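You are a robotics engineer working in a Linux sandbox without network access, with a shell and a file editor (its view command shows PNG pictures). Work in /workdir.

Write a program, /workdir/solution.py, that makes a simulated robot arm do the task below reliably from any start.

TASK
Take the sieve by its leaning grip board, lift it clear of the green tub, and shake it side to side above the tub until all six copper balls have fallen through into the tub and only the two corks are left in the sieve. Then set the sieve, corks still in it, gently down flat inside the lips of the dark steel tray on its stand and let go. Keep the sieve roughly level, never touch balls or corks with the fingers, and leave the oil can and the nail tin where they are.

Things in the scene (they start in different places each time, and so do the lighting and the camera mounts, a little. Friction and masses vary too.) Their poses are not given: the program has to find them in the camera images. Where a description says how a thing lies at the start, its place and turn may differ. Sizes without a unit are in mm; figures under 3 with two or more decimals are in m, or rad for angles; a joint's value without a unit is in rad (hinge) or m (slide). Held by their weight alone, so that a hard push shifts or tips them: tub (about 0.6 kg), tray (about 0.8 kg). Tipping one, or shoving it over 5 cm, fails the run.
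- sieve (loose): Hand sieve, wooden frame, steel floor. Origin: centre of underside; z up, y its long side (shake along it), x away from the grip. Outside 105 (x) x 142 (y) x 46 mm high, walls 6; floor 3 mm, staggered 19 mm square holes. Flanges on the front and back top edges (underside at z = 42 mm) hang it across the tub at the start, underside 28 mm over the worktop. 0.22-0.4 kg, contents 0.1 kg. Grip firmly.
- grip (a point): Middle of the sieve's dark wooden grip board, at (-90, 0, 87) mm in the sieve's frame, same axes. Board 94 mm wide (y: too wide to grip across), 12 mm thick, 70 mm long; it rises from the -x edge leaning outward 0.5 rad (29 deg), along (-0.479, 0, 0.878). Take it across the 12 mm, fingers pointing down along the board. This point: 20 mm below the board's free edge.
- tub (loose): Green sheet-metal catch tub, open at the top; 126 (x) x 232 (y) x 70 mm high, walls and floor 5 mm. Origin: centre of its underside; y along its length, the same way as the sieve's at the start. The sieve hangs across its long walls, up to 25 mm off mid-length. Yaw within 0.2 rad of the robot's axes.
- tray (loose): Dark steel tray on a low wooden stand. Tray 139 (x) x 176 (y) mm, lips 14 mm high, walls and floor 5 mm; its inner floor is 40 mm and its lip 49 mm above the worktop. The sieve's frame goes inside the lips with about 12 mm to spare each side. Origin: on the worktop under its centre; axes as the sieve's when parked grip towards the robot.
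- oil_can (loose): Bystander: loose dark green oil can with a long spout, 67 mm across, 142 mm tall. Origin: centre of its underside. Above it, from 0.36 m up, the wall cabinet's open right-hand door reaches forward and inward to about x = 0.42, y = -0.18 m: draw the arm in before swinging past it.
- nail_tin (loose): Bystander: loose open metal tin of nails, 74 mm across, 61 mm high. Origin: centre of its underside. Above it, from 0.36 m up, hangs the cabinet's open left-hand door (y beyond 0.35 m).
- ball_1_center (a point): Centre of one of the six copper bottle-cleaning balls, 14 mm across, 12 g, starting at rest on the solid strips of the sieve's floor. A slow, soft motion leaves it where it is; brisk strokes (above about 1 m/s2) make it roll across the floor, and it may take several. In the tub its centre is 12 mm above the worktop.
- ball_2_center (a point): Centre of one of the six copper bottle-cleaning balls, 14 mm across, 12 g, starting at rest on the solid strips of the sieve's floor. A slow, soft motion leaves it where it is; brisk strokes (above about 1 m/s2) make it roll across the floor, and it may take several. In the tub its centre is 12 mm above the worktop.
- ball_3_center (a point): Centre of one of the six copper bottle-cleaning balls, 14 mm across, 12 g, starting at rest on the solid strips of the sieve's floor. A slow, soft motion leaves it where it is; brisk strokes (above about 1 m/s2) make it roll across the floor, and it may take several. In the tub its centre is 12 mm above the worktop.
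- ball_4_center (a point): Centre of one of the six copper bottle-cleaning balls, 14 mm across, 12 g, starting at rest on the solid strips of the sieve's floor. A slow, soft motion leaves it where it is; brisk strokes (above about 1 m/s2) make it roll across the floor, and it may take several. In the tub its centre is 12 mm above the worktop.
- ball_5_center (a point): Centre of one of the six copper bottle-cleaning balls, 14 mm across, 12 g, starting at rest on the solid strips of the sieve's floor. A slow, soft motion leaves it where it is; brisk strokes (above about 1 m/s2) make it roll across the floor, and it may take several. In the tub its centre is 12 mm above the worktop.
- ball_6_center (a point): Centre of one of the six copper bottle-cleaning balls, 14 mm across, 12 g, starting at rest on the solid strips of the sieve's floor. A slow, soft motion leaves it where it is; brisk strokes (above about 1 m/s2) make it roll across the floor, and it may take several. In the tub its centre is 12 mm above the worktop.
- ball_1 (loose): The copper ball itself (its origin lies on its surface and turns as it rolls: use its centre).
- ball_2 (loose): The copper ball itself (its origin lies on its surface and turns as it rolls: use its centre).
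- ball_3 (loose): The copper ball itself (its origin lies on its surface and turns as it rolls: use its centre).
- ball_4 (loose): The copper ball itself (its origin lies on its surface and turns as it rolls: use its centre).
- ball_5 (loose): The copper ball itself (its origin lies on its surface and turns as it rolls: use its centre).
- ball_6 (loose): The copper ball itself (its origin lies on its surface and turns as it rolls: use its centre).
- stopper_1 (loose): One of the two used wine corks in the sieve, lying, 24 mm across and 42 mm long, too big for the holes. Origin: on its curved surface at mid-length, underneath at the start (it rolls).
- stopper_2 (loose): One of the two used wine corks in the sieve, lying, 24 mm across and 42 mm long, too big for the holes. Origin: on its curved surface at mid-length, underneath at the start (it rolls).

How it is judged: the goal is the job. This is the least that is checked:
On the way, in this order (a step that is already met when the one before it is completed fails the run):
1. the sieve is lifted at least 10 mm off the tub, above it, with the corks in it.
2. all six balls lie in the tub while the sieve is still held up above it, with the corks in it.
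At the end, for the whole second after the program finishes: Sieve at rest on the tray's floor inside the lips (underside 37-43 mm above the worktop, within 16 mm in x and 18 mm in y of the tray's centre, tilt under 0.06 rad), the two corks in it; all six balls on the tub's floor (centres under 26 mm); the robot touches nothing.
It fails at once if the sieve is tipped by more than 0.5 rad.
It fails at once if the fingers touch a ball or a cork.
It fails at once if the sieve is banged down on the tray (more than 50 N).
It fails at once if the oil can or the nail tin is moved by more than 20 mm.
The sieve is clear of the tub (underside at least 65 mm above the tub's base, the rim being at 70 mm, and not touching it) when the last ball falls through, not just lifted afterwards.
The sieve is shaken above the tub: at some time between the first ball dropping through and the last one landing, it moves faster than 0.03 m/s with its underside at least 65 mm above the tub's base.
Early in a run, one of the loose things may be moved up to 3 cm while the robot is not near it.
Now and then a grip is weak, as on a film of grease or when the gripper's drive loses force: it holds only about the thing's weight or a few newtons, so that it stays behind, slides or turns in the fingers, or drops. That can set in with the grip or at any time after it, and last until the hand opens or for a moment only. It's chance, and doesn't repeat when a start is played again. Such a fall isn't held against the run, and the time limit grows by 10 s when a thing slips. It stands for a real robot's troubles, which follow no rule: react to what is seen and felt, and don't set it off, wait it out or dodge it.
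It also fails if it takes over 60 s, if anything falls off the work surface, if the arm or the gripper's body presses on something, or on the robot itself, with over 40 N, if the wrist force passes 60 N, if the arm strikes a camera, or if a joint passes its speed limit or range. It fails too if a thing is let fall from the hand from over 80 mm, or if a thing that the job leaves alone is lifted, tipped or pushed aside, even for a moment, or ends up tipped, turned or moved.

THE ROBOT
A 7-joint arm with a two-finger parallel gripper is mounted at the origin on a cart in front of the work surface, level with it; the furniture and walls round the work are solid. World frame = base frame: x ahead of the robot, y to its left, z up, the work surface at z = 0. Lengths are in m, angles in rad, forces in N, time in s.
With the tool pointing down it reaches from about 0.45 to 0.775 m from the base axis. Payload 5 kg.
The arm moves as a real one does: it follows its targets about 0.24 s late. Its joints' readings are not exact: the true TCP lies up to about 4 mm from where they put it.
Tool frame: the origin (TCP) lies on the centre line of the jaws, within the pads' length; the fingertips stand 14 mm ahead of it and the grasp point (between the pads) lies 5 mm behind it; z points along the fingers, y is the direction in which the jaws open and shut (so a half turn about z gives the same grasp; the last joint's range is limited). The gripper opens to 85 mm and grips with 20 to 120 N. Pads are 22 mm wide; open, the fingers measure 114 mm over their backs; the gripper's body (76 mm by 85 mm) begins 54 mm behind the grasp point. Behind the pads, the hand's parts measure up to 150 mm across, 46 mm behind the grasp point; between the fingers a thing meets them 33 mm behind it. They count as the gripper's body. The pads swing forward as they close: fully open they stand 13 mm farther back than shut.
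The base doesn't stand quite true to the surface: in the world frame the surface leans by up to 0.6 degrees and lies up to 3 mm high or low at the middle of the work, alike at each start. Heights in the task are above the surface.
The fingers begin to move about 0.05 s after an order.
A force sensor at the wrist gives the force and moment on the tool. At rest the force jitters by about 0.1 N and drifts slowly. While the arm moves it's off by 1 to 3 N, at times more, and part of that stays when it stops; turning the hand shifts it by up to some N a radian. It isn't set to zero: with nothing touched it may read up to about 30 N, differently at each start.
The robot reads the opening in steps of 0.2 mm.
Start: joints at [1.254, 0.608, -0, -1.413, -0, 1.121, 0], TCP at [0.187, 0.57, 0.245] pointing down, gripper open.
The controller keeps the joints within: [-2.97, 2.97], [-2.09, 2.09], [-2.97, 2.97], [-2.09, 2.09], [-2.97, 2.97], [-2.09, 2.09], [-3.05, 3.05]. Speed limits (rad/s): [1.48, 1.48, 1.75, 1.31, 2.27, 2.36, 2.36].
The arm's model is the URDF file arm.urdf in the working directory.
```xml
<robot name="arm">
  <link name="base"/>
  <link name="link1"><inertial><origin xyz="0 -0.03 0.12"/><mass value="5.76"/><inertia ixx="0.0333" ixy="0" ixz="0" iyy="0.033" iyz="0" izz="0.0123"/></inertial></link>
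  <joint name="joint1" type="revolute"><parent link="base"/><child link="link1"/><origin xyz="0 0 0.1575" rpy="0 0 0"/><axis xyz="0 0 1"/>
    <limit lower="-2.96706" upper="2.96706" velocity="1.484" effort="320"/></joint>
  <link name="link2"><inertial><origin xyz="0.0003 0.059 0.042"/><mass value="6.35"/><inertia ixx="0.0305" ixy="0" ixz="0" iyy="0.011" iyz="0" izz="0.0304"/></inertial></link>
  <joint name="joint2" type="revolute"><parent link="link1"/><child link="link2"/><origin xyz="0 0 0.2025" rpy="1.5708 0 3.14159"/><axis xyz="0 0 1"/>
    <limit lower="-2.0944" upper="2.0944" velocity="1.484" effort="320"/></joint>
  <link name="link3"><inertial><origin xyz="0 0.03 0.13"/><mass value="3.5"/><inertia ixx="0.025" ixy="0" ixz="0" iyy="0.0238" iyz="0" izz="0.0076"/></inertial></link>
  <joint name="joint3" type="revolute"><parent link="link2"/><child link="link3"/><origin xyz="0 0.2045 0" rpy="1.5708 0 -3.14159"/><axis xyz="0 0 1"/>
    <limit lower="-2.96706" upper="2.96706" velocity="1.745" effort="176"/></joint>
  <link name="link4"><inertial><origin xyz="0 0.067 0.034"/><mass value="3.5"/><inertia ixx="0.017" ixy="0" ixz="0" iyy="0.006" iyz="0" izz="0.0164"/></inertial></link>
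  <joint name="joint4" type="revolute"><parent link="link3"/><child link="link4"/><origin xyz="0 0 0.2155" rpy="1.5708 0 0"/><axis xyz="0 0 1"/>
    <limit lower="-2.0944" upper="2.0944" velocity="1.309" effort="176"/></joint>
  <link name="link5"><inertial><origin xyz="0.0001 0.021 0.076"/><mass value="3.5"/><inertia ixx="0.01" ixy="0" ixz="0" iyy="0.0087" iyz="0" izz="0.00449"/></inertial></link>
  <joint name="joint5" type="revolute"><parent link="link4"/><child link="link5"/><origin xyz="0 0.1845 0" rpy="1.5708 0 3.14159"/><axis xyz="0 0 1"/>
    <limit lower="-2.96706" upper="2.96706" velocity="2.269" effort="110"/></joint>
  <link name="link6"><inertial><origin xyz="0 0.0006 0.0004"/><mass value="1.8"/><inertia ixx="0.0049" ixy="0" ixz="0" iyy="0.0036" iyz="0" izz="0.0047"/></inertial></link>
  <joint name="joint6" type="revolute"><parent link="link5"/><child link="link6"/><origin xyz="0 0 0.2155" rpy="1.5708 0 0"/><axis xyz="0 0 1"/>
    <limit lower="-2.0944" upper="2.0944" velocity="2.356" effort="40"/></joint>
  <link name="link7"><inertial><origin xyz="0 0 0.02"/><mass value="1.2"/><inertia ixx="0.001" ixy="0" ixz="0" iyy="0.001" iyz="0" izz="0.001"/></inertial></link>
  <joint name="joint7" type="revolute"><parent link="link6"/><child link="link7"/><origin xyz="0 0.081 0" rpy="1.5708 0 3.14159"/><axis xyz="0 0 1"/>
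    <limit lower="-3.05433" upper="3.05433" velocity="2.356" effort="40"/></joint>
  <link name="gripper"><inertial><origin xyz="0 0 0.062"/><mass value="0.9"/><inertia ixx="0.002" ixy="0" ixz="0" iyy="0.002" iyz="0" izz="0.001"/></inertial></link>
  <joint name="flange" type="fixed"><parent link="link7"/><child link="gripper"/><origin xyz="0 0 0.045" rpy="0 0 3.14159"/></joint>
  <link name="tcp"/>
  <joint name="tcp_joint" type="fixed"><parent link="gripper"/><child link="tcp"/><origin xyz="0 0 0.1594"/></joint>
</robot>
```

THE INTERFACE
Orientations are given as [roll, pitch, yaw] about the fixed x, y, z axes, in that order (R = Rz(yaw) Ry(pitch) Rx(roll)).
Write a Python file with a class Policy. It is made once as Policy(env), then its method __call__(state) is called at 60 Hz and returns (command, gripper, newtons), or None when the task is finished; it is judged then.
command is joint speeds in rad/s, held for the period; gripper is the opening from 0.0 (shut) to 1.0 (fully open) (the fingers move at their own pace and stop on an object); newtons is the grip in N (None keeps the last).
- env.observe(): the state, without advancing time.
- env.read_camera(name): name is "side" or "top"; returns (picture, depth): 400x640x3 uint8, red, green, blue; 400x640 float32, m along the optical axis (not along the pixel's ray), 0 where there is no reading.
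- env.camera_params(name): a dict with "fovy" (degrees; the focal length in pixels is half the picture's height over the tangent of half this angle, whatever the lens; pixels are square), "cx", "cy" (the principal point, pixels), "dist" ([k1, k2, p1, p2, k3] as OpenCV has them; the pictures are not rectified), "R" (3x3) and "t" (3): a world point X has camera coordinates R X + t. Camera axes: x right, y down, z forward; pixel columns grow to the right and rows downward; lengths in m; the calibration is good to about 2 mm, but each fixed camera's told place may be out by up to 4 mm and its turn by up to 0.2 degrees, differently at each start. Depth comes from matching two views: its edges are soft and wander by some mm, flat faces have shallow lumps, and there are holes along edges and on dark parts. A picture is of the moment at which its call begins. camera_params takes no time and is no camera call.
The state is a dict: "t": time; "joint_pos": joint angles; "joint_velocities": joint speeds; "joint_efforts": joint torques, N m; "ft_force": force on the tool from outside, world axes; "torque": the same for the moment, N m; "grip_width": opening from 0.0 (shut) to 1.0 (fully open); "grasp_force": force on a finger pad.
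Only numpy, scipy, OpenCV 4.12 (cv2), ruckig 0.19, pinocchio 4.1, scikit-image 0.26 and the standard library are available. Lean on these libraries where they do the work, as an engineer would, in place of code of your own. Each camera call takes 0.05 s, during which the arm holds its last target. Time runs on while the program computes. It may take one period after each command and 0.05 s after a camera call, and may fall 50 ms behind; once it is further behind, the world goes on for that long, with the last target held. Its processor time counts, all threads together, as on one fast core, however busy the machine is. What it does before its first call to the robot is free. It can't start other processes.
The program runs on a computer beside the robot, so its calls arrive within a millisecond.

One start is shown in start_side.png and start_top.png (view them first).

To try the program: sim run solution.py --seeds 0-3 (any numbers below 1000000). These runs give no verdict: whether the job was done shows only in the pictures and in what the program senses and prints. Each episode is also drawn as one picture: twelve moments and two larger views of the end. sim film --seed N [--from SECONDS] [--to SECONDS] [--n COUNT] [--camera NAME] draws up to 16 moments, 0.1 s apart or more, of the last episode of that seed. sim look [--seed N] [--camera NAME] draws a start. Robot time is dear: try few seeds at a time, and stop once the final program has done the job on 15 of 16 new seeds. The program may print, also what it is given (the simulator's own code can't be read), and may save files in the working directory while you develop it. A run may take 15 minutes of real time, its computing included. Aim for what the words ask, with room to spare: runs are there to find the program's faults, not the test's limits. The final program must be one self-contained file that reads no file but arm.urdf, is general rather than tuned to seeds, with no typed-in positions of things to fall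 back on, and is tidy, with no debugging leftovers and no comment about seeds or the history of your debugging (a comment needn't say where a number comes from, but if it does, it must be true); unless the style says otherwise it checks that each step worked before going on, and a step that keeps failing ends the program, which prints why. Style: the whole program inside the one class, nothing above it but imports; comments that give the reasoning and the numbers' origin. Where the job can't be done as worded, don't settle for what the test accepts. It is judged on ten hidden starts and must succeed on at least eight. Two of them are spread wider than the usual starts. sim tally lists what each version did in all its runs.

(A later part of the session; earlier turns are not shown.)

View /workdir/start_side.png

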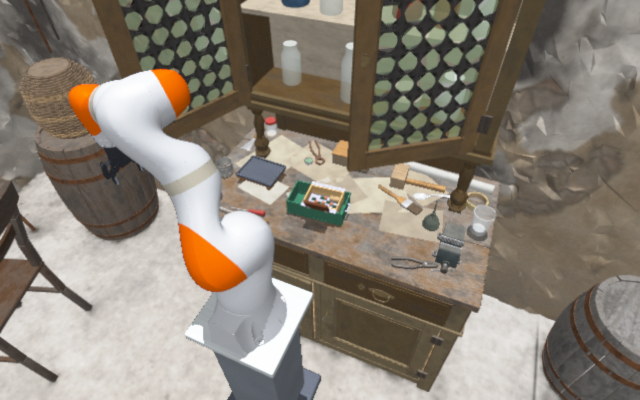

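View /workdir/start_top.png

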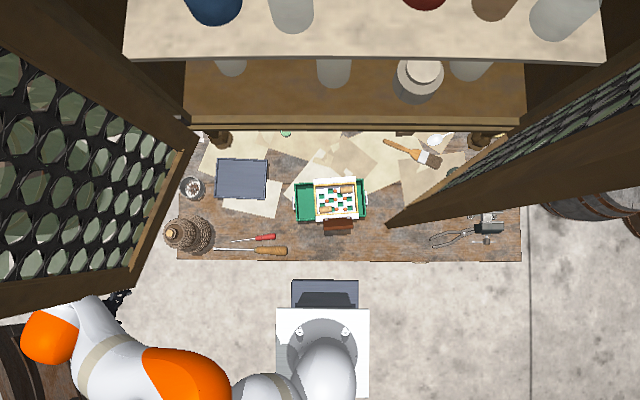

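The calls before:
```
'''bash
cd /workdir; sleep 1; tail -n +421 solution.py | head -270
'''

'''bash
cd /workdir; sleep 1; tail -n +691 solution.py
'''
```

```text
        for j in range(1, 7):
            out[:, j] = out[:, j - 1] @ out[:, j]
        return out

    def tcp(self, q):
        return self.frames(q[None])[0, 6] @ self.tool

    def solve(self, tcp, swivel):
        """Closed-form postures for n tool poses, the elbow swung by swivel from straight up.

        Shoulder and wrist are ball joints, so the elbow lies on a circle round the line
        between them. A wrist too near or too far gives a joint 4 that strain() rejects.
        """
        a, b = self.upper_arm, self.forearm
        reach = tcp[:, :3, 3] - self.hand * tcp[:, :3, 2] - self.shoulder
        d = np.linalg.norm(reach, axis=1, keepdims=True)
        axis = reach / d
        d = np.clip(d, 0.1, a + b - 1e-4)
        side = np.cross([0, 0, 1.0], axis)
        side /= np.linalg.norm(side, axis=1, keepdims=True)
        along = (a * a - b * b + d * d) / (2 * d)
        swivel = np.reshape(swivel, (-1, 1))
        out = np.cos(swivel) * np.cross(axis, side) + np.sin(swivel) * side
        elbow = along * axis + np.sqrt(a * a - along * along) * out
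        q = np.zeros((len(tcp), 7))
        q[:, 0] = np.arctan2(elbow[:, 1], elbow[:, 0])
        q[:, 1] = np.arccos(elbow[:, 2] / a)
        fore = Rotation.from_euler("ZY", q[:, :2]).inv().apply(d * axis - elbow)
        q[:, 2] = np.arctan2(fore[:, 1], fore[:, 0])
        q[:, 3] = -np.arccos(np.clip(fore[:, 2] / b, -1, 1))
        # With the wrist at zero the hand points along the forearm; what remains is a z-y-z
        # turn, in the frame of joint 7 at zero.
        straight = self.frames(q)[:, 6, :3, :3]
        w = straight.mT @ tcp[:, :3, :3] @ self.tool[:3, :3].T
        q[:, 4] = np.arctan2(w[:, 1, 2], w[:, 0, 2])
        q[:, 5] = np.arccos(np.clip(w[:, 2, 2], -1, 1))
        q[:, 6] = np.arctan2(w[:, 2, 1], -w[:, 2, 0])
        return q

    def spheres(self, q):
        joint = self.SPHERES[:, 0].astype(int) - 1
        local = np.zeros((len(joint), 7, 4))
        local[np.arange(len(joint)), joint] = np.column_stack([self.SPHERES[:, 1:4], np.ones(len(joint))])
        rows = self.frames(q)[:, :, :3].transpose(0, 2, 1, 3).reshape(-1, 28)
        return (rows @ local.reshape(-1, 28).T).reshape(len(q), 3, -1).mT

    # ------------------------------------------------------------------ planning

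    def map_room(self, views):
        """The distance from every cube of the room to the furniture and the bystanders."""
        points = np.vstack([view["points"].reshape(-1, 3) for view in views])
        colours = np.vstack([view["rgb"].reshape(-1, 3) for view in views])
        keep = (points[:, 2] > 0.015) & (points[:, 2] < 0.9) & (abs(points[:, 0] - 0.35) < 0.45)
        keep &= (abs(points[:, 1]) < 0.8) & (np.hypot(points[:, 0], points[:, 1]) > 0.3)
        points, (red, green, blue) = points[keep], colours[keep].T
        keep = np.ones(len(points), bool)
        for centre, radius in zip(self.spheres(self.target[None])[0], self.SPHERES[:, 4]):
            keep &= np.square(points - centre).sum(1) > (radius + 0.035) ** 2       # the arm itself
        for thing, half in ((self.tub, self.TUB_HALF), (self.tray, self.TRAY_HALF)):
            local = (points - thing[:3, 3]) @ thing[:3, :3]
            keep &= (abs(local[:, :2]) > np.add(half, (0.07, 0.04))).any(1) | (local[:, 2] > 0.2)
        cells = np.rint((points - self.MAP_CORNER) / self.MAP_CELL).astype(int)
        z = points[:, 2]

        def dense(chosen, axes, alone, around):
            """Cells with enough points, in and around them, to be no stray depth readings."""
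            count = np.zeros(self.MAP_SHAPE[:axes])
            np.add.at(count, tuple(cells[keep & chosen, :axes].T), 1)
            return (count >= alone) & (ndimage.uniform_filter(count, 3) * 3 ** axes >= around)

        # What stands on the worktop is solid from its top down.
        solid = dense(z < 0.3, 3, 1, 24)
        solid = np.maximum.accumulate(solid[..., ::-1], axis=2)[..., ::-1]
        # The oil can's spout gives no depth: make low, dull greenish things 142 mm tall.
        can = dense((green > 0.92 * red) & (green > blue) & (green < 140) & (z < 0.07), 2, 1, 12)
        solid[can & solid[..., 2] & ~ndimage.binary_dilation(solid[..., 8], iterations=5), :15] = True
        # The cabinet and its doors are solid from 0.36 m up.
        solid[dense(z > 0.38, 2, 25, 150), 36:] = True
        self.room = ndimage.distance_transform_edt(~solid, self.MAP_CELL)

    def clearance(self, q, sieve=None):
        """The gap between each of the arm's spheres and its surroundings, for n postures."""
        centres = self.spheres(q)
        cells = np.moveaxis((centres - self.MAP_CORNER) / self.MAP_CELL, -1, 0)
        gap = ndimage.map_coordinates(self.room, cells, order=1, mode="nearest")
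        gap = np.minimum(gap, centres[..., 2])
        # From the wrist on, the arm can also meet its own base, the tub, the tray and the sieve.
        hand = self.SPHERES[:, 0] >= 6
        near = centres[:, hand]
        others = [np.hypot(np.hypot(near[..., 0], near[..., 1]), np.maximum(0, near[..., 2] - 0.4)) - 0.14]
        boxes = [(self.tub, (0, 0, 0), (*self.TUB_HALF, self.TUB_RIM)),
                 (self.tray, (0, 0, 0), (*self.TRAY_HALF, self.TRAY_LIP))]
        if sieve is not None:
            boxes.append((sieve, (-0.085, 0, 0), (0.02, self.BOARD_HALF, 0.105)))
        for thing, middle, half in boxes:
            local = (near - thing[:3, 3]) @ thing[:3, :3] - middle
            # These are known far better than the room, so they get by with 12 mm less margin.
            others.append(np.linalg.norm(np.maximum(abs(local) - half, 0), axis=-1) + 0.012)
        gap[:, hand] = np.minimum(gap[:, hand], np.min(others, 0))
        return gap - self.SPHERES[:, 4]

    def strain(self, q, sieve=None):
        """0 with 35 mm and 0.05 rad to spare, 1 with only 10 mm left or at a joint's limit."""
        spare = (self.q_max - abs(q)).min(1)
        gap = self.clearance(q, sieve).min(1)
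        # A margin can be given up, but a joint's limit cannot: the strain soars beyond it.
        joints = 1 - spare / np.where(spare > 0, 0.05, 0.015)
        return np.maximum(np.maximum((0.035 - gap) / 0.025, joints), 0)

    def grasp(self, slant, flip):
        """Tool poses in the sieve's frame for an array of slants.

        Straight down the board, the wrist mostly comes nearer to the shoulder than the 0.41 m
        at which the elbow is folded to its limit. The hand is then slanted within the board's
        plane, which keeps the pads flat on it, and moves toward the near corner, so that the
        corner stays 24 mm behind the grasp point where the palm allows 33.
        """
        slant = slant[:, None]
        depth = 0.017 + 0.006 * np.sin(slant) ** 8      # side on, the corner is no hindrance
        room = (0.024 - depth * np.cos(slant)) / np.maximum(abs(np.sin(slant)), 1e-6)
        aside = np.sign(slant) * np.maximum(self.BOARD_HALF - room, 0) * (0, 1, 0)
        back = self.in_board(slant)
        jaw = np.broadcast_to(flip * self.BOARD_NORMAL, back.shape)
        hold = np.tile(np.eye(4), (len(slant), 1, 1))
        hold[:, :3, :3] = np.stack([np.cross(jaw, -back), jaw, -back], -1)
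        hold[:, :3, 3] = self.BOARD_TOP - depth * self.BOARD_UP + aside - 0.005 * back
        return hold

    def in_board(self, angle):
        """The direction in the board's plane at an angle from straight up the board."""
        return np.cos(angle) * self.BOARD_UP + np.sin(angle) * (0, 1, 0)

    # The route's stations, and how far each may be moved (x, y, yaw in the tub's or the tray's
    # axes) to bring it within reach. Shaking keeps every hole at least 8 mm inside the tub's
    # walls; parking uses at most 7 of the 12 mm to spare in the tray.
    LIFTED, SHAKE, ACROSS, OVER_TRAY, MOUTH = 0, 1, [2, 3], 4, 5
    LEEWAY = np.array([(0, 0, 0.05), (0.003, 0.010, 0.12), (0.06, 0, 0.3), (0.06, 0, 0.3),
                       (0.02, 0, 0.15), (0.002, 0.003, 0.07)])
    # A trial route is 21 numbers: the leeway used, the elbow's swivel along the way, the
    # directions of backing off at the tray and at the pick, and the hand's slant.
    NUDGES, SWIVELS, LEAVE, ARRIVE, SLANT = slice(0, 13), slice(13, 18), 18, 19, 20
    SLANT_STEP = 0.15

    def stations(self, sieve, trials):
        """Rows of (x, y, z, yaw, swivel) for the sieve, for each of n trial routes."""
        def row(pose, z):
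            return np.array([pose[0, 3], pose[1, 3], z, self.yaw(pose), 0])

        lifted = row(sieve, self.CARRY if self.sifted else self.CARRY - 0.006)
        shake = lifted if self.sifted else row(self.tub, self.CARRY)
        over, mouth = row(self.tray, self.CARRY), row(self.tray, self.TRAY_LIP + 0.014)
        out = np.tile([lifted, *np.linspace(shake, over, 4), mouth], (len(trials), 1, 1))
        nudge = np.zeros((len(trials), 6, 3))
        nudge[:, self.LEEWAY > 0] = np.tanh(trials[:, self.NUDGES])
        nudge *= self.LEEWAY
        c, s = np.cos(out[..., 3]), np.sin(out[..., 3])
        out[..., 0] += c * nudge[..., 0] - s * nudge[..., 1]
        out[..., 1] += s * nudge[..., 0] + c * nudge[..., 1]
        out[..., 3] += nudge[..., 2]
        out[..., 4] = 0.4 * trials[:, self.SWIVELS][:, [0, 1, 2, 3, 4, 4]]
        if self.hold is not None:       # the route starts from where the elbow is
            out[:, self.LIFTED, 4] = self.swivel
        if self.sifted:
            out[:, self.SHAKE] = out[:, self.LIFTED]
        return out

    def route_strain(self, sieve, trials, hold, picking):
        """The strain at points along each trial's route, from the pick (if any) to the retreat."""
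        n, stations = len(trials), self.stations(sieve, trials)
        rows = [stations, (stations[:, :1] + stations[:, 1:2]) / 2]
        rows += [s * stations[:, 1:4] + (1 - s) * stations[:, 2:5] for s in (0.2, 0.4, 0.6, 0.8)]
        if not self.sifted:
            along = np.append(self.tub[:2, 1], (0, 0, 0)) * self.STROKE
            rows.append(stations[:, [self.SHAKE]] + np.array([along, -along]))
        rows.append(stations[:, [self.MOUTH]] * (1, 1, 0, 1, 1) + (0, 0, self.TRAY_FLOOR - 0.004, 0, 0))
        rows = np.hstack(rows)
        places, swivels = self.pose(*np.moveaxis(rows[..., :4], -1, 0)), rows[..., 4]
        tcps = [places @ hold[:, None], (places[:, -1] @ self.backed_off(hold, trials[:, self.LEAVE]))[:, None]]
        swivels = [swivels, swivels[:, -1:]]
        if picking:
            tcps.append(sieve @ np.stack([hold, self.backed_off(hold, trials[:, self.ARRIVE])], 1))
            swivels.append(rows[:, [0, 0], 4])
        q = self.solve(np.hstack(tcps).reshape(-1, 4, 4), np.hstack(swivels)).reshape(n, -1, 7)
        # A joint that wraps round, or a wrist that passes through straight, is no route.
        broken = (np.ptp(q[..., 4:], axis=1).max(1) > 2.6) | (q[..., 5].min(1) < 0.2)
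        strain = self.strain(q.reshape(-1, 7)).reshape(n, -1) + 3 * broken[:, None]
        for k in (self.SHAKE, self.MOUTH):
            strain[:, k] = np.maximum(strain[:, k], self.hiding(q[:, k], places[:, k]))
        return strain

    def hiding(self, q, sieves):
        """How far the elbow covers the sieve in the top camera: 0 not at all, 1 by 40 mm."""
        elbow, eye = self.SPHERES[:, 0] <= 4, self.cameras["top"]["eye"]
        rays = self.spheres(q)[:, elbow] - eye
        scale = (self.CARRY - eye[2]) / rays[..., 2]
        local = (eye + scale[..., None] * rays - sieves[:, None, :3, 3]) @ sieves[:, :3, :3]
        apart = np.linalg.norm(np.maximum(abs(local[..., :2]) - self.SIEVE_HALF, 0), axis=-1)
        return np.clip((scale * self.SPHERES[elbow, 4] - apart).max(1) / 0.04, 0, 1)

    def backed_off(self, hold, choice):
        """Holds drawn 55 mm off the board, in some direction between up it and along the hand."""
        slant = np.arcsin(-hold[:, 1, 2])
        out = hold.copy()
        out[:, :3, 3] += 0.055 * self.in_board((slant * (0.6 + 0.5 * np.tanh(choice)))[:, None])
        return out

    def plan_route(self, sieve, hold=None):
        """Choose the stations and, unless the sieve is in the hand, the least slanted grasp."""
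        def search(start, flip, spread, rounds):
            def holds(trials):
                if hold is not None:
                    return np.tile(hold, (len(trials), 1, 1))
                return self.grasp(np.clip(self.SLANT_STEP * trials[:, self.SLANT], -1.57, 1.57), flip)

            def strain(trials):
                return self.route_strain(sieve, trials, holds(trials), hold is None)

            def score(steps):
                trials = start + steps
                worst = strain(trials) ** 2
                swings = np.square(np.diff(trials[:, self.SWIVELS])).sum(1)
                slant = abs(trials[:, self.SLANT]) if hold is None else 0
                return -(worst.max(1) + worst.mean(1) + 0.02 * slant + 0.025 * swings
                         + np.square(trials[:, :self.SLANT]) @ weights)

            step, value = self.maximise(score, np.full(21, spread), 96, rounds) if rounds else (
                0, score(np.zeros((1, 21)))[0])
            best = (start + step)[None]
            best[:, self.SLANT] = np.arcsin(-holds(best)[:, 1, 2]) / self.SLANT_STEP
            return {"value": value, "numbers": best[0], "flip": flip,
                    "strain": strain(best).max(), "hold": holds(best)[0],
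                    "ready": self.backed_off(holds(best), best[:, self.ARRIVE])[0],
                    "stations": self.stations(sieve, best)[0]}

        def refine(plan, spread, rounds):
            return search(plan["numbers"], plan["flip"], spread, rounds)

        # Leeway over the tub and in the tray is dear; on the way between, it is nearly free.
        weights = np.array([0.1] + [0.06] * 3 + [0.01] * 6 + [0.08] * 3 + [0.01] * 7)
        if hold is not None:
            plan = refine(self.plan, 0.4, 7)
        else:
            seeds = []
            for slant in np.linspace(-1.4, 1.4, 15):
                # Of the hand's two half-turns, take the one with joint 7 nearer mid-range.
                tcp = self.level(sieve, self.CARRY) @ self.grasp(np.array([slant]), 1)
                flip = 1 if abs(self.solve(tcp, 0.0)[0, 6]) < np.pi / 2 else -1
                seeds.append(search(np.append(np.zeros(20), slant / self.SLANT_STEP), flip, 0, 0))
            # The hand may come from the right, from above or from the left: try each.
            plans = [refine(max(group, key=lambda plan: plan["value"]), 0.8, 7)
                     for group in (seeds[:4], seeds[4:11], seeds[11:])]
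            if self.plan:               # keeping to the last plan saves a long swing
                plans.append(refine(self.plan, 0.4, 4))
                plans[-1]["value"] += 0.5
            plan = refine(max(plans, key=lambda plan: plan["value"]), 0.4, 8)
        for _ in range(3):
            if plan["strain"] > 0.7:
                plan = refine(plan, 0.4, 7)
        self.plan = plan
        # The spheres are about 10 mm larger than the arm, so 1.8 is where it would touch.
        if plan["strain"] > 1.8:
            raise self.Trouble("no grasp on the board reaches both the tub and the tray")

    def plan_swing(self, goal, sieve):
        """A joint path to goal, straight or a spline, that keeps the arm and empty hand clear."""
        knots = np.r_[0, 0, 0, np.linspace(0, 1, 7), 1, 1, 1]
        basis = BSpline.design_matrix(np.linspace(0, 1, 60), knots, 3).toarray()
        steps = np.diff(np.eye(9), axis=0)
        smooth = steps.T @ steps + 2 * np.diff(steps, axis=0).T @ np.diff(steps, axis=0)
        probes = np.vstack([np.zeros(7), 1e-3 * np.eye(7)])
```

```text

        def controls(inner):
            return np.vstack([self.target, inner.reshape(7, 7), goal])

        def cost(inner):
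            c = controls(inner)
            gaps = self.clearance(((basis @ c)[:, None] + probes).reshape(-1, 7), sieve)
            pressed = np.square(np.maximum(0.055 - gaps, 0) / 0.055).sum(1).reshape(-1, 8)
            slope = basis.T @ (pressed[:, 1:] - pressed[:, :1]) / 1e-3 + 2 * smooth @ c
            return pressed[:, 0].sum() + np.sum(c * (smooth @ c)), slope[1:-1].ravel()

        # If the direct way is blocked, start again from one with the arm drawn in: upper arm
        # upright and elbow folded, the wrist is 0.33 m out and passes inside both doors.
        direct = np.linspace(self.target, goal, 9)[1:-1]
        drawn_in = np.linspace(self.target, goal, 7)
        drawn_in[1:-1, 1:4] = -0.1, 0, -2.0
        drawn_in[1:-1, 0] = np.linspace(self.target[0], goal[0], 5)
        far = abs(goal[0] - self.target[0]) > 0.5
        # The ends cannot be changed, so they set the standard near them.
        ends = self.clearance(np.array([self.target, goal]), sieve).min(1) - 0.005
        needed = np.minimum(0.018, np.minimum(ends[0] + np.arange(60) * 0.003,
                                              ends[1] + np.arange(60)[::-1] * 0.002))
        if (self.clearance(np.linspace(self.target, goal, 60), sieve).min(1) >= needed).all():
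            return np.linspace(self.target, goal, 60)
        for guess in (drawn_in, direct) if far else (direct, drawn_in):
            limits = np.tile(np.column_stack([0.02 - self.q_max, self.q_max - 0.02]), (7, 1))
            inner = optimize.minimize(cost, guess.ravel(), jac=True, bounds=limits,
                                      method="L-BFGS-B", options={"maxfun": 50}).x
            if (self.clearance(basis @ controls(inner), sieve).min(1) >= needed).all():
                return BSpline(knots, controls(inner), 3)(np.linspace(0, 1, 200))
        raise self.Trouble("no clear way to the sieve")

    # ------------------------------------------------------------------ moving

    def here(self):
        return self.tcp(np.asarray(self.state["joint_pos"]))

    def wait(self, seconds):
        for _ in range(round(seconds / self.DT)):
            yield self.target

    def settle(self):
        """Wait for the arm, which runs a quarter of a second behind its target."""
        for _ in range(60):
            yield self.target
            if abs(self.state["joint_pos"] - self.target).max() < 0.0015:
                return

    def load(self, readings=5):
        """The wrist's force and torque, averaged because a tight grip can buzz by 4 N."""
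        return np.mean(list(self.loads)[-readings:], 0)

    def feeler(self, newtons, newton_metres=np.inf):
        """A test that turns true when the wrist's load differs this much from what it is now."""
        before = self.load(15)

        def felt():
            change = self.load() - before
            return np.linalg.norm(change[:3]) > newtons or np.linalg.norm(change[3:]) > newton_metres
        return felt

    def halt(self):
        """Stop short, by calling the target back to where the lagging arm has got to."""
        spot = np.array(self.state["joint_pos"])
        for _ in range(20):
            yield spot

    def follow(self, path, speed, ramp, stop=None):
        """Run along a joint path; True if it got to the end, False if stop() cut it short.

        speed limits the tool; ramp is the time to get going. The joints use 70 % of their
        limits, or 40 % with the sieve, since the lagging arm cuts corners the more the faster.
        """
        path = np.vstack([self.target, path])
        places = (self.frames(path)[:, 6] @ self.tool)[:, :3, 3]
        share = 0.7 if self.hold is None else 0.4
        times = np.maximum(abs(np.diff(path, axis=0) / (share * self.v_max)).max(1),
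                           np.linalg.norm(np.diff(places, axis=0), axis=1) / speed)
        times = np.append(0, np.cumsum(times + 1e-6))
        job, progress = ruckig.InputParameter(1), ruckig.Trajectory(1)
        job.target_position = [times[-1]]
        job.max_velocity, job.max_acceleration, job.max_jerk = [1], [1.5 / ramp], [4.5 / ramp ** 2]
        ruckig.Ruckig(1).calculate(job, progress)
        for t in np.arange(self.DT, progress.duration + self.DT, self.DT):
            if stop and stop():
                yield from self.halt()
                return False
            at = progress.at_time(min(t, progress.duration))[0][0]
            yield np.array([np.interp(at, times, joint) for joint in path.T])
        for _ in self.settle():
            if stop and stop():
                yield from self.halt()
                return False
            yield self.target
        return True

    def move(self, tcps, swivels, speed, ramp, stop=None):
        """Move the tool in straight lines through poses, each with its elbow swivel."""
        tcps, swivels = [self.tcp(self.target), *tcps], [self.swivel, *swivels]
        s = np.linspace(0, 1, 25)[1:]
        line = np.vstack([self.blend(a, b, s) for a, b in zip(tcps, tcps[1:])])
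        swing = np.hstack([a + s * (b - a) for a, b in zip(swivels, swivels[1:])])
        path = self.solve(line, swing)
        if abs(np.diff(np.vstack([self.target, path]), axis=0)).max() > 0.3:
            raise self.Trouble("a straight move would flip the wrist")
        arrived = yield from self.follow(path, speed, ramp, stop)
        self.swivel = swing[abs(path - self.target).sum(1).argmin()]
        return arrived

    def shift(self, offset, speed, ramp, stop=None):
        goal = self.pose(*offset) @ self.tcp(self.target)
        return (yield from self.move([goal], [self.swivel], speed, ramp, stop))

    def jaws(self, opening, seconds):
        """Move the fingers gradually, so that they do not knock the board about."""
        for self.opening in np.linspace(self.state["grip_width"], opening, round(seconds / self.DT)):
            yield self.target
        yield from self.wait(0.15)

    def width(self):
        return 0.085 * self.state["grip_width"]

    def gripping(self):
        """The board reads 10 to 12 mm: less is an empty hand, more a hand prised open."""
        return 0.008 < self.width() < 0.0145 and self.state["grasp_force"] > self.GRIP / 2

    def carry(self, stations, speed, ramp):
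        """Take the held sieve through some of the planned stations."""
        rows, bumped = self.plan["stations"][stations], self.feeler(14)
        if not (yield from self.move(self.pose(*rows[:, :4].T) @ self.hold, rows[:, 4], speed, ramp,
                                     lambda: bumped() or not self.gripping())):
            raise self.Trouble("the sieve hit something" if self.gripping() else "the grip gave way")

    def lower(self, distance, speed):
        """Go straight down until the sieve rests, or is lost; False if it meets nothing.

        The wrist's torque is the finer sense: 0.6 N m is about 2.5 N at the sieve.
        """
        touched = self.feeler(6, 0.6)
        return not (yield from self.shift((0, 0, -distance), speed, 0.2,
                                          lambda: touched() or self.width() < 0.008))

    # ------------------------------------------------------------------ the job

    def held_sieve(self):
        """Where the joints say the held sieve is."""
        return self.here() @ np.linalg.inv(self.hold)

    def check_hold(self):
        """See the sieve in the hand, note its exact pose there, and return view and pose.

        The pads fix the board's plane, so it can only shift, or turn about the jaws' axis.
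        """
        view = self.look()
        sieve, match = self.fit(view, self.sieve_edges, self.held_sieve(),
                                self.sliding(0.004, 0.04, self.BOARD_NORMAL))
        if not self.gripping():
            raise self.Trouble(f"the grip is weak or empty ({self.state['grasp_force']:.0f} N)")
        if match < self.GOOD_MATCH:
            raise self.Trouble("the sieve is not seen where the hand should have it")
        self.hold = np.linalg.inv(sieve) @ self.here()
        if self.first_hold is None:
            self.first_hold = self.hold
        # A sound grip creeps by up to about 3 mm and 0.07 rad at the pads.
        slid, turned = self.gap(self.first_hold, self.hold)
        if slid > 0.006 or turned > 0.13:
            raise self.Trouble("the sieve has slipped in the fingers")
        return view, sieve

    def reach_for(self, sieve):
        """Swing the open hand up to the board; returns the sieve's pose as seen from there."""
        self.opening = 0.7
        for _ in range(4):
            self.plan_route(sieve)
            swivel = self.plan["stations"][self.LIFTED, 4]
            path = self.plan_swing(self.solve((sieve @ self.plan["ready"])[None], swivel)[0], sieve)
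            yield self.target
            # Turning the hand shifts the force reading by some newtons, hence the wide limit.
            if not (yield from self.follow(path, 0.7, 0.6, self.feeler(35))):
                raise self.Trouble("the hand bumped into something on its way to the sieve")
            self.swivel = swivel
            # Something may have been moved meanwhile.
            view, before, tray = self.look(), sieve, self.tray
            self.tub, self.tray = self.find_tub(view), self.find_tray(view)
            sieve, match = self.fit(view, self.sieve_edges, sieve, self.sliding(0.003, 0.015))
            hanging, hanging_match = self.find_hanging_sieve(view)
            if hanging_match > match + 0.03:
                sieve = hanging
            elif match < self.GOOD_MATCH:
                sieve = self.find_sieve(view, before)
            if max(self.gap(before, sieve)[0], self.gap(tray, self.tray)[0]) < 0.004:
                return sieve
        raise self.Trouble("the sieve or the tray keeps moving")

    def pick_up(self, sieve):
        sieve = yield from self.reach_for(sieve)
        self.at_board = True
        self.opening = 0.55             # 17 mm to spare on each side of the board
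        if not (yield from self.move([sieve @ self.plan["hold"]], [self.swivel], 0.08, 0.3, self.feeler(9))):
            raise self.Trouble("the fingers struck the board")
        # Close softly first. If the aim was a little low, the jaws press the leaning board
        # down on its support: rise until that load is gone, and only then squeeze.
        unloaded = self.load()[2]
        self.squeeze = 20
        yield from self.jaws(0.05, 0.6)
        if self.load()[2] - unloaded > 4:
            yield from self.shift((0, 0, 0.006), 0.01, 0.1, lambda: self.load()[2] - unloaded < 2)
        self.opening, self.squeeze = 0.0, self.GRIP
        yield from self.wait(0.25)
        self.hold, self.first_hold = self.plan["hold"].copy(), None
        # The jaws have set the board's attitude; the sieve's height is as it was seen.
        self.hold[:3, 3] += self.hold[:3, :3] @ self.here()[2, :3] * (self.held_sieve()[2, 3] - sieve[2, 3])
        _, sieve = self.check_hold()
        self.plan_route(sieve, self.hold)
        yield self.target
        # Straight up and softly, so that no ball rolls before the sieve is clear of the tub.
        yield from self.carry([self.LIFTED], 0.09, 0.4)
        self.check_hold()

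    def shake(self, strokes, pitch):
        """Shake along the tub; a slight pitch rolls balls off the strips beside the walls."""
        t = np.arange(0, strokes / self.STROKE_RATE, self.DT)
        swell = np.sin(np.pi / 2 * np.minimum(np.minimum(t, t[-1] - t) / 0.4, 1)) ** 2
        offset = np.outer(swell * self.STROKE * np.sin(2 * np.pi * self.STROKE_RATE * t), self.tub[:3, 1])
        centre = self.tcp(self.target) @ np.linalg.inv(self.hold)
        sieves = self.pose(*offset.T) @ centre
        nod = np.outer(pitch * np.sin(2 * np.pi * t / t[-1]), (0, 1, 0))
        sieves[:, :3, :3] = centre[:3, :3] @ Rotation.from_rotvec(nod).as_matrix()
        bumped = self.feeler(18)
        for posture in self.solve(sieves @ self.hold, self.swivel):
            if bumped() or not self.gripping():
                yield from self.halt()
                raise self.Trouble("the sieve came loose or knocked against something while shaken")
            yield posture
        yield from self.settle()

    def sift(self):
        """Shake over the tub until two looks running show no ball, for four bursts at most."""
        clean, bursts = 0, 0
        while bursts == 0 or (clean < 2 and bursts < 4 and self.state["t"] < self.LAST_SHAKE):
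            yield from self.carry([self.SHAKE], 0.06, 0.4)
            # The second clean round is for a ball hidden by the hand, a wall or a cork.
            yield from self.shake(3 if clean else 4, 0.05 * (-1) ** bursts if bursts else 0)
            clean = 0 if self.balls_in(*self.check_hold(), over_tub=True) else clean + 1
            self.sifted, bursts = clean > 0, bursts + 1

    def bring_to_tray(self):
        """Carry the sieve across, and look for balls where none can show through the holes."""
        self.tray, self.sifted = self.find_tray(self.look()), True
        self.plan_route(self.held_sieve(), self.hold)
        yield self.target
        yield from self.carry([self.SHAKE, *self.ACROSS, self.OVER_TRAY], 0.2, 0.6)
        self.sifted = not self.balls_in(*self.check_hold(), over_tub=False)

    def set_down(self):
        """Line the sieve up with the lips and lower it onto the tray's floor."""
        for _ in range(3):
            yield from self.carry([self.MOUTH], 0.06, 0.3)
            _, sieve = self.check_hold()
            if self.room_in_tray(sieve) > 0.003:
                break
        else:
            raise self.Trouble("the sieve would not line up with the tray")
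        yield self.target
        for _ in range(3):
            if not (yield from self.lower(self.held_sieve()[2, 3] - self.TRAY_FLOOR + 0.012, 0.01)):
                break
            # A touch higher than the lips is not the floor. If it was real, it comes again.
            if self.held_sieve()[2, 3] < self.TRAY_LIP:
                return
        raise self.Trouble("the sieve did not meet the tray's floor where expected")

    def put_back(self):
        """Rest a sieve that has slipped, but is still between the fingers, on what is nearest."""
        if self.hold is None or self.width() < 0.008 or self.state["grasp_force"] < 1:
            return
        sieve, match = self.find_loose_sieve(self.look(), self.held_sieve())
        if match > self.GOOD_MATCH:
            self.hold = np.linalg.inv(sieve) @ self.here()
        if match > self.GOOD_MATCH and sieve[2, 3] > self.TUB_RIM - 0.015:
            supports = [self.tub, self.tray] if self.sifted else [self.tub]
            support = min(supports, key=lambda thing: self.gap(thing, sieve)[0])
            # Level it and square it up over the support, as far as the arm allows.
            for goal in self.blend(sieve, self.level(support, self.CARRY), (1, 0.6, 0.3)):
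                tcps = np.array([goal, self.pose(z=self.TRAY_FLOOR - goal[2, 3]) @ goal]) @ self.hold
                if self.strain(self.solve(tcps, self.swivel)).max() < 1.4:
                    bumped = self.feeler(8)
                    yield from self.move(tcps[:1], [self.swivel], 0.1, 0.3,
                                         lambda: bumped() or self.width() < 0.008)
                    break
        if self.width() > 0.008:
            yield from self.lower(max(self.held_sieve()[2, 3] - self.HANGING, 0) + 0.005, 0.025)

    def let_go(self):
        """Open the hand and draw it off the board, by the way that leaves the arm most room."""
        self.squeeze = 20
        yield from self.jaws(0.6, 0.5)
        self.hold, self.at_board = None, False
        hold = np.tile(self.plan["hold"], (5, 1, 1))
        goals = self.tcp(self.target) @ np.linalg.inv(hold) @ self.backed_off(hold, np.linspace(1, -1.5, 5))
        goal = goals[np.maximum(self.strain(self.solve(goals, self.swivel)), 0.3).argmin()]
        yield from self.move([goal], [self.swivel], 0.1, 0.3, self.feeler(12))

    def find_parked_sieve(self, view):
        """The sieve's pose if it is seen lying flat inside the tray's lips, else None."""
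        sieve, match = self.fit(view, self.sieve_edges, self.level(self.tray, self.TRAY_FLOOR),
                                self.sliding(0.006, 0.04), 300)
        return sieve if match > self.GOOD_MATCH and self.room_in_tray(sieve) > 0 else None

    def attempt(self, sieve):
        """Everything from the reach to the touch-down on the tray."""
        yield from self.pick_up(sieve)
        while True:
            if not self.sifted:
                yield from self.sift()
            yield from self.bring_to_tray()
            if self.sifted or self.state["t"] > self.LAST_SHAKE:
                break
            yield from self.carry([*self.ACROSS[::-1], self.SHAKE], 0.2, 0.6)
            self.plan_route(self.held_sieve(), self.hold)
        yield from self.set_down()

    def run(self):
        """The whole job, as a generator of joint targets; a failed attempt starts afresh."""
        try:
            view = self.look()
            self.tub, self.tray = self.find_tub(view), self.find_tray(view)
            sieve = self.find_sieve(view)
            self.map_room([view, self.look("side")])
            for _ in range(4):
                try:
                    yield from self.attempt(sieve)
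                except self.Trouble as trouble:
                    print(f"Trouble at {self.state['t']:.1f} s: {trouble}.")
                    yield from self.put_back()
                if self.hold is not None:
                    sieve = self.held_sieve()
                if self.at_board:
                    yield from self.let_go()
                view = self.look()
                parked = self.find_parked_sieve(view)
                if parked is None:
                    self.tub, self.tray = self.find_tub(view), self.find_tray(view)
                    sieve = self.find_sieve(view, sieve)
                    continue
                sieve, self.sifted = parked, not self.balls_in(view, parked, over_tub=False)
                if self.sifted:
                    print("Done: the sieve is parked, and no ball is seen in it.")
                    return
                if self.state["t"] > self.LAST_SHAKE:
                    raise self.Trouble("a ball is still in the parked sieve, and time is up")
            raise self.Trouble("four attempts have failed")
        except self.Trouble as trouble:
            print(f"Giving up: {trouble}.")
```

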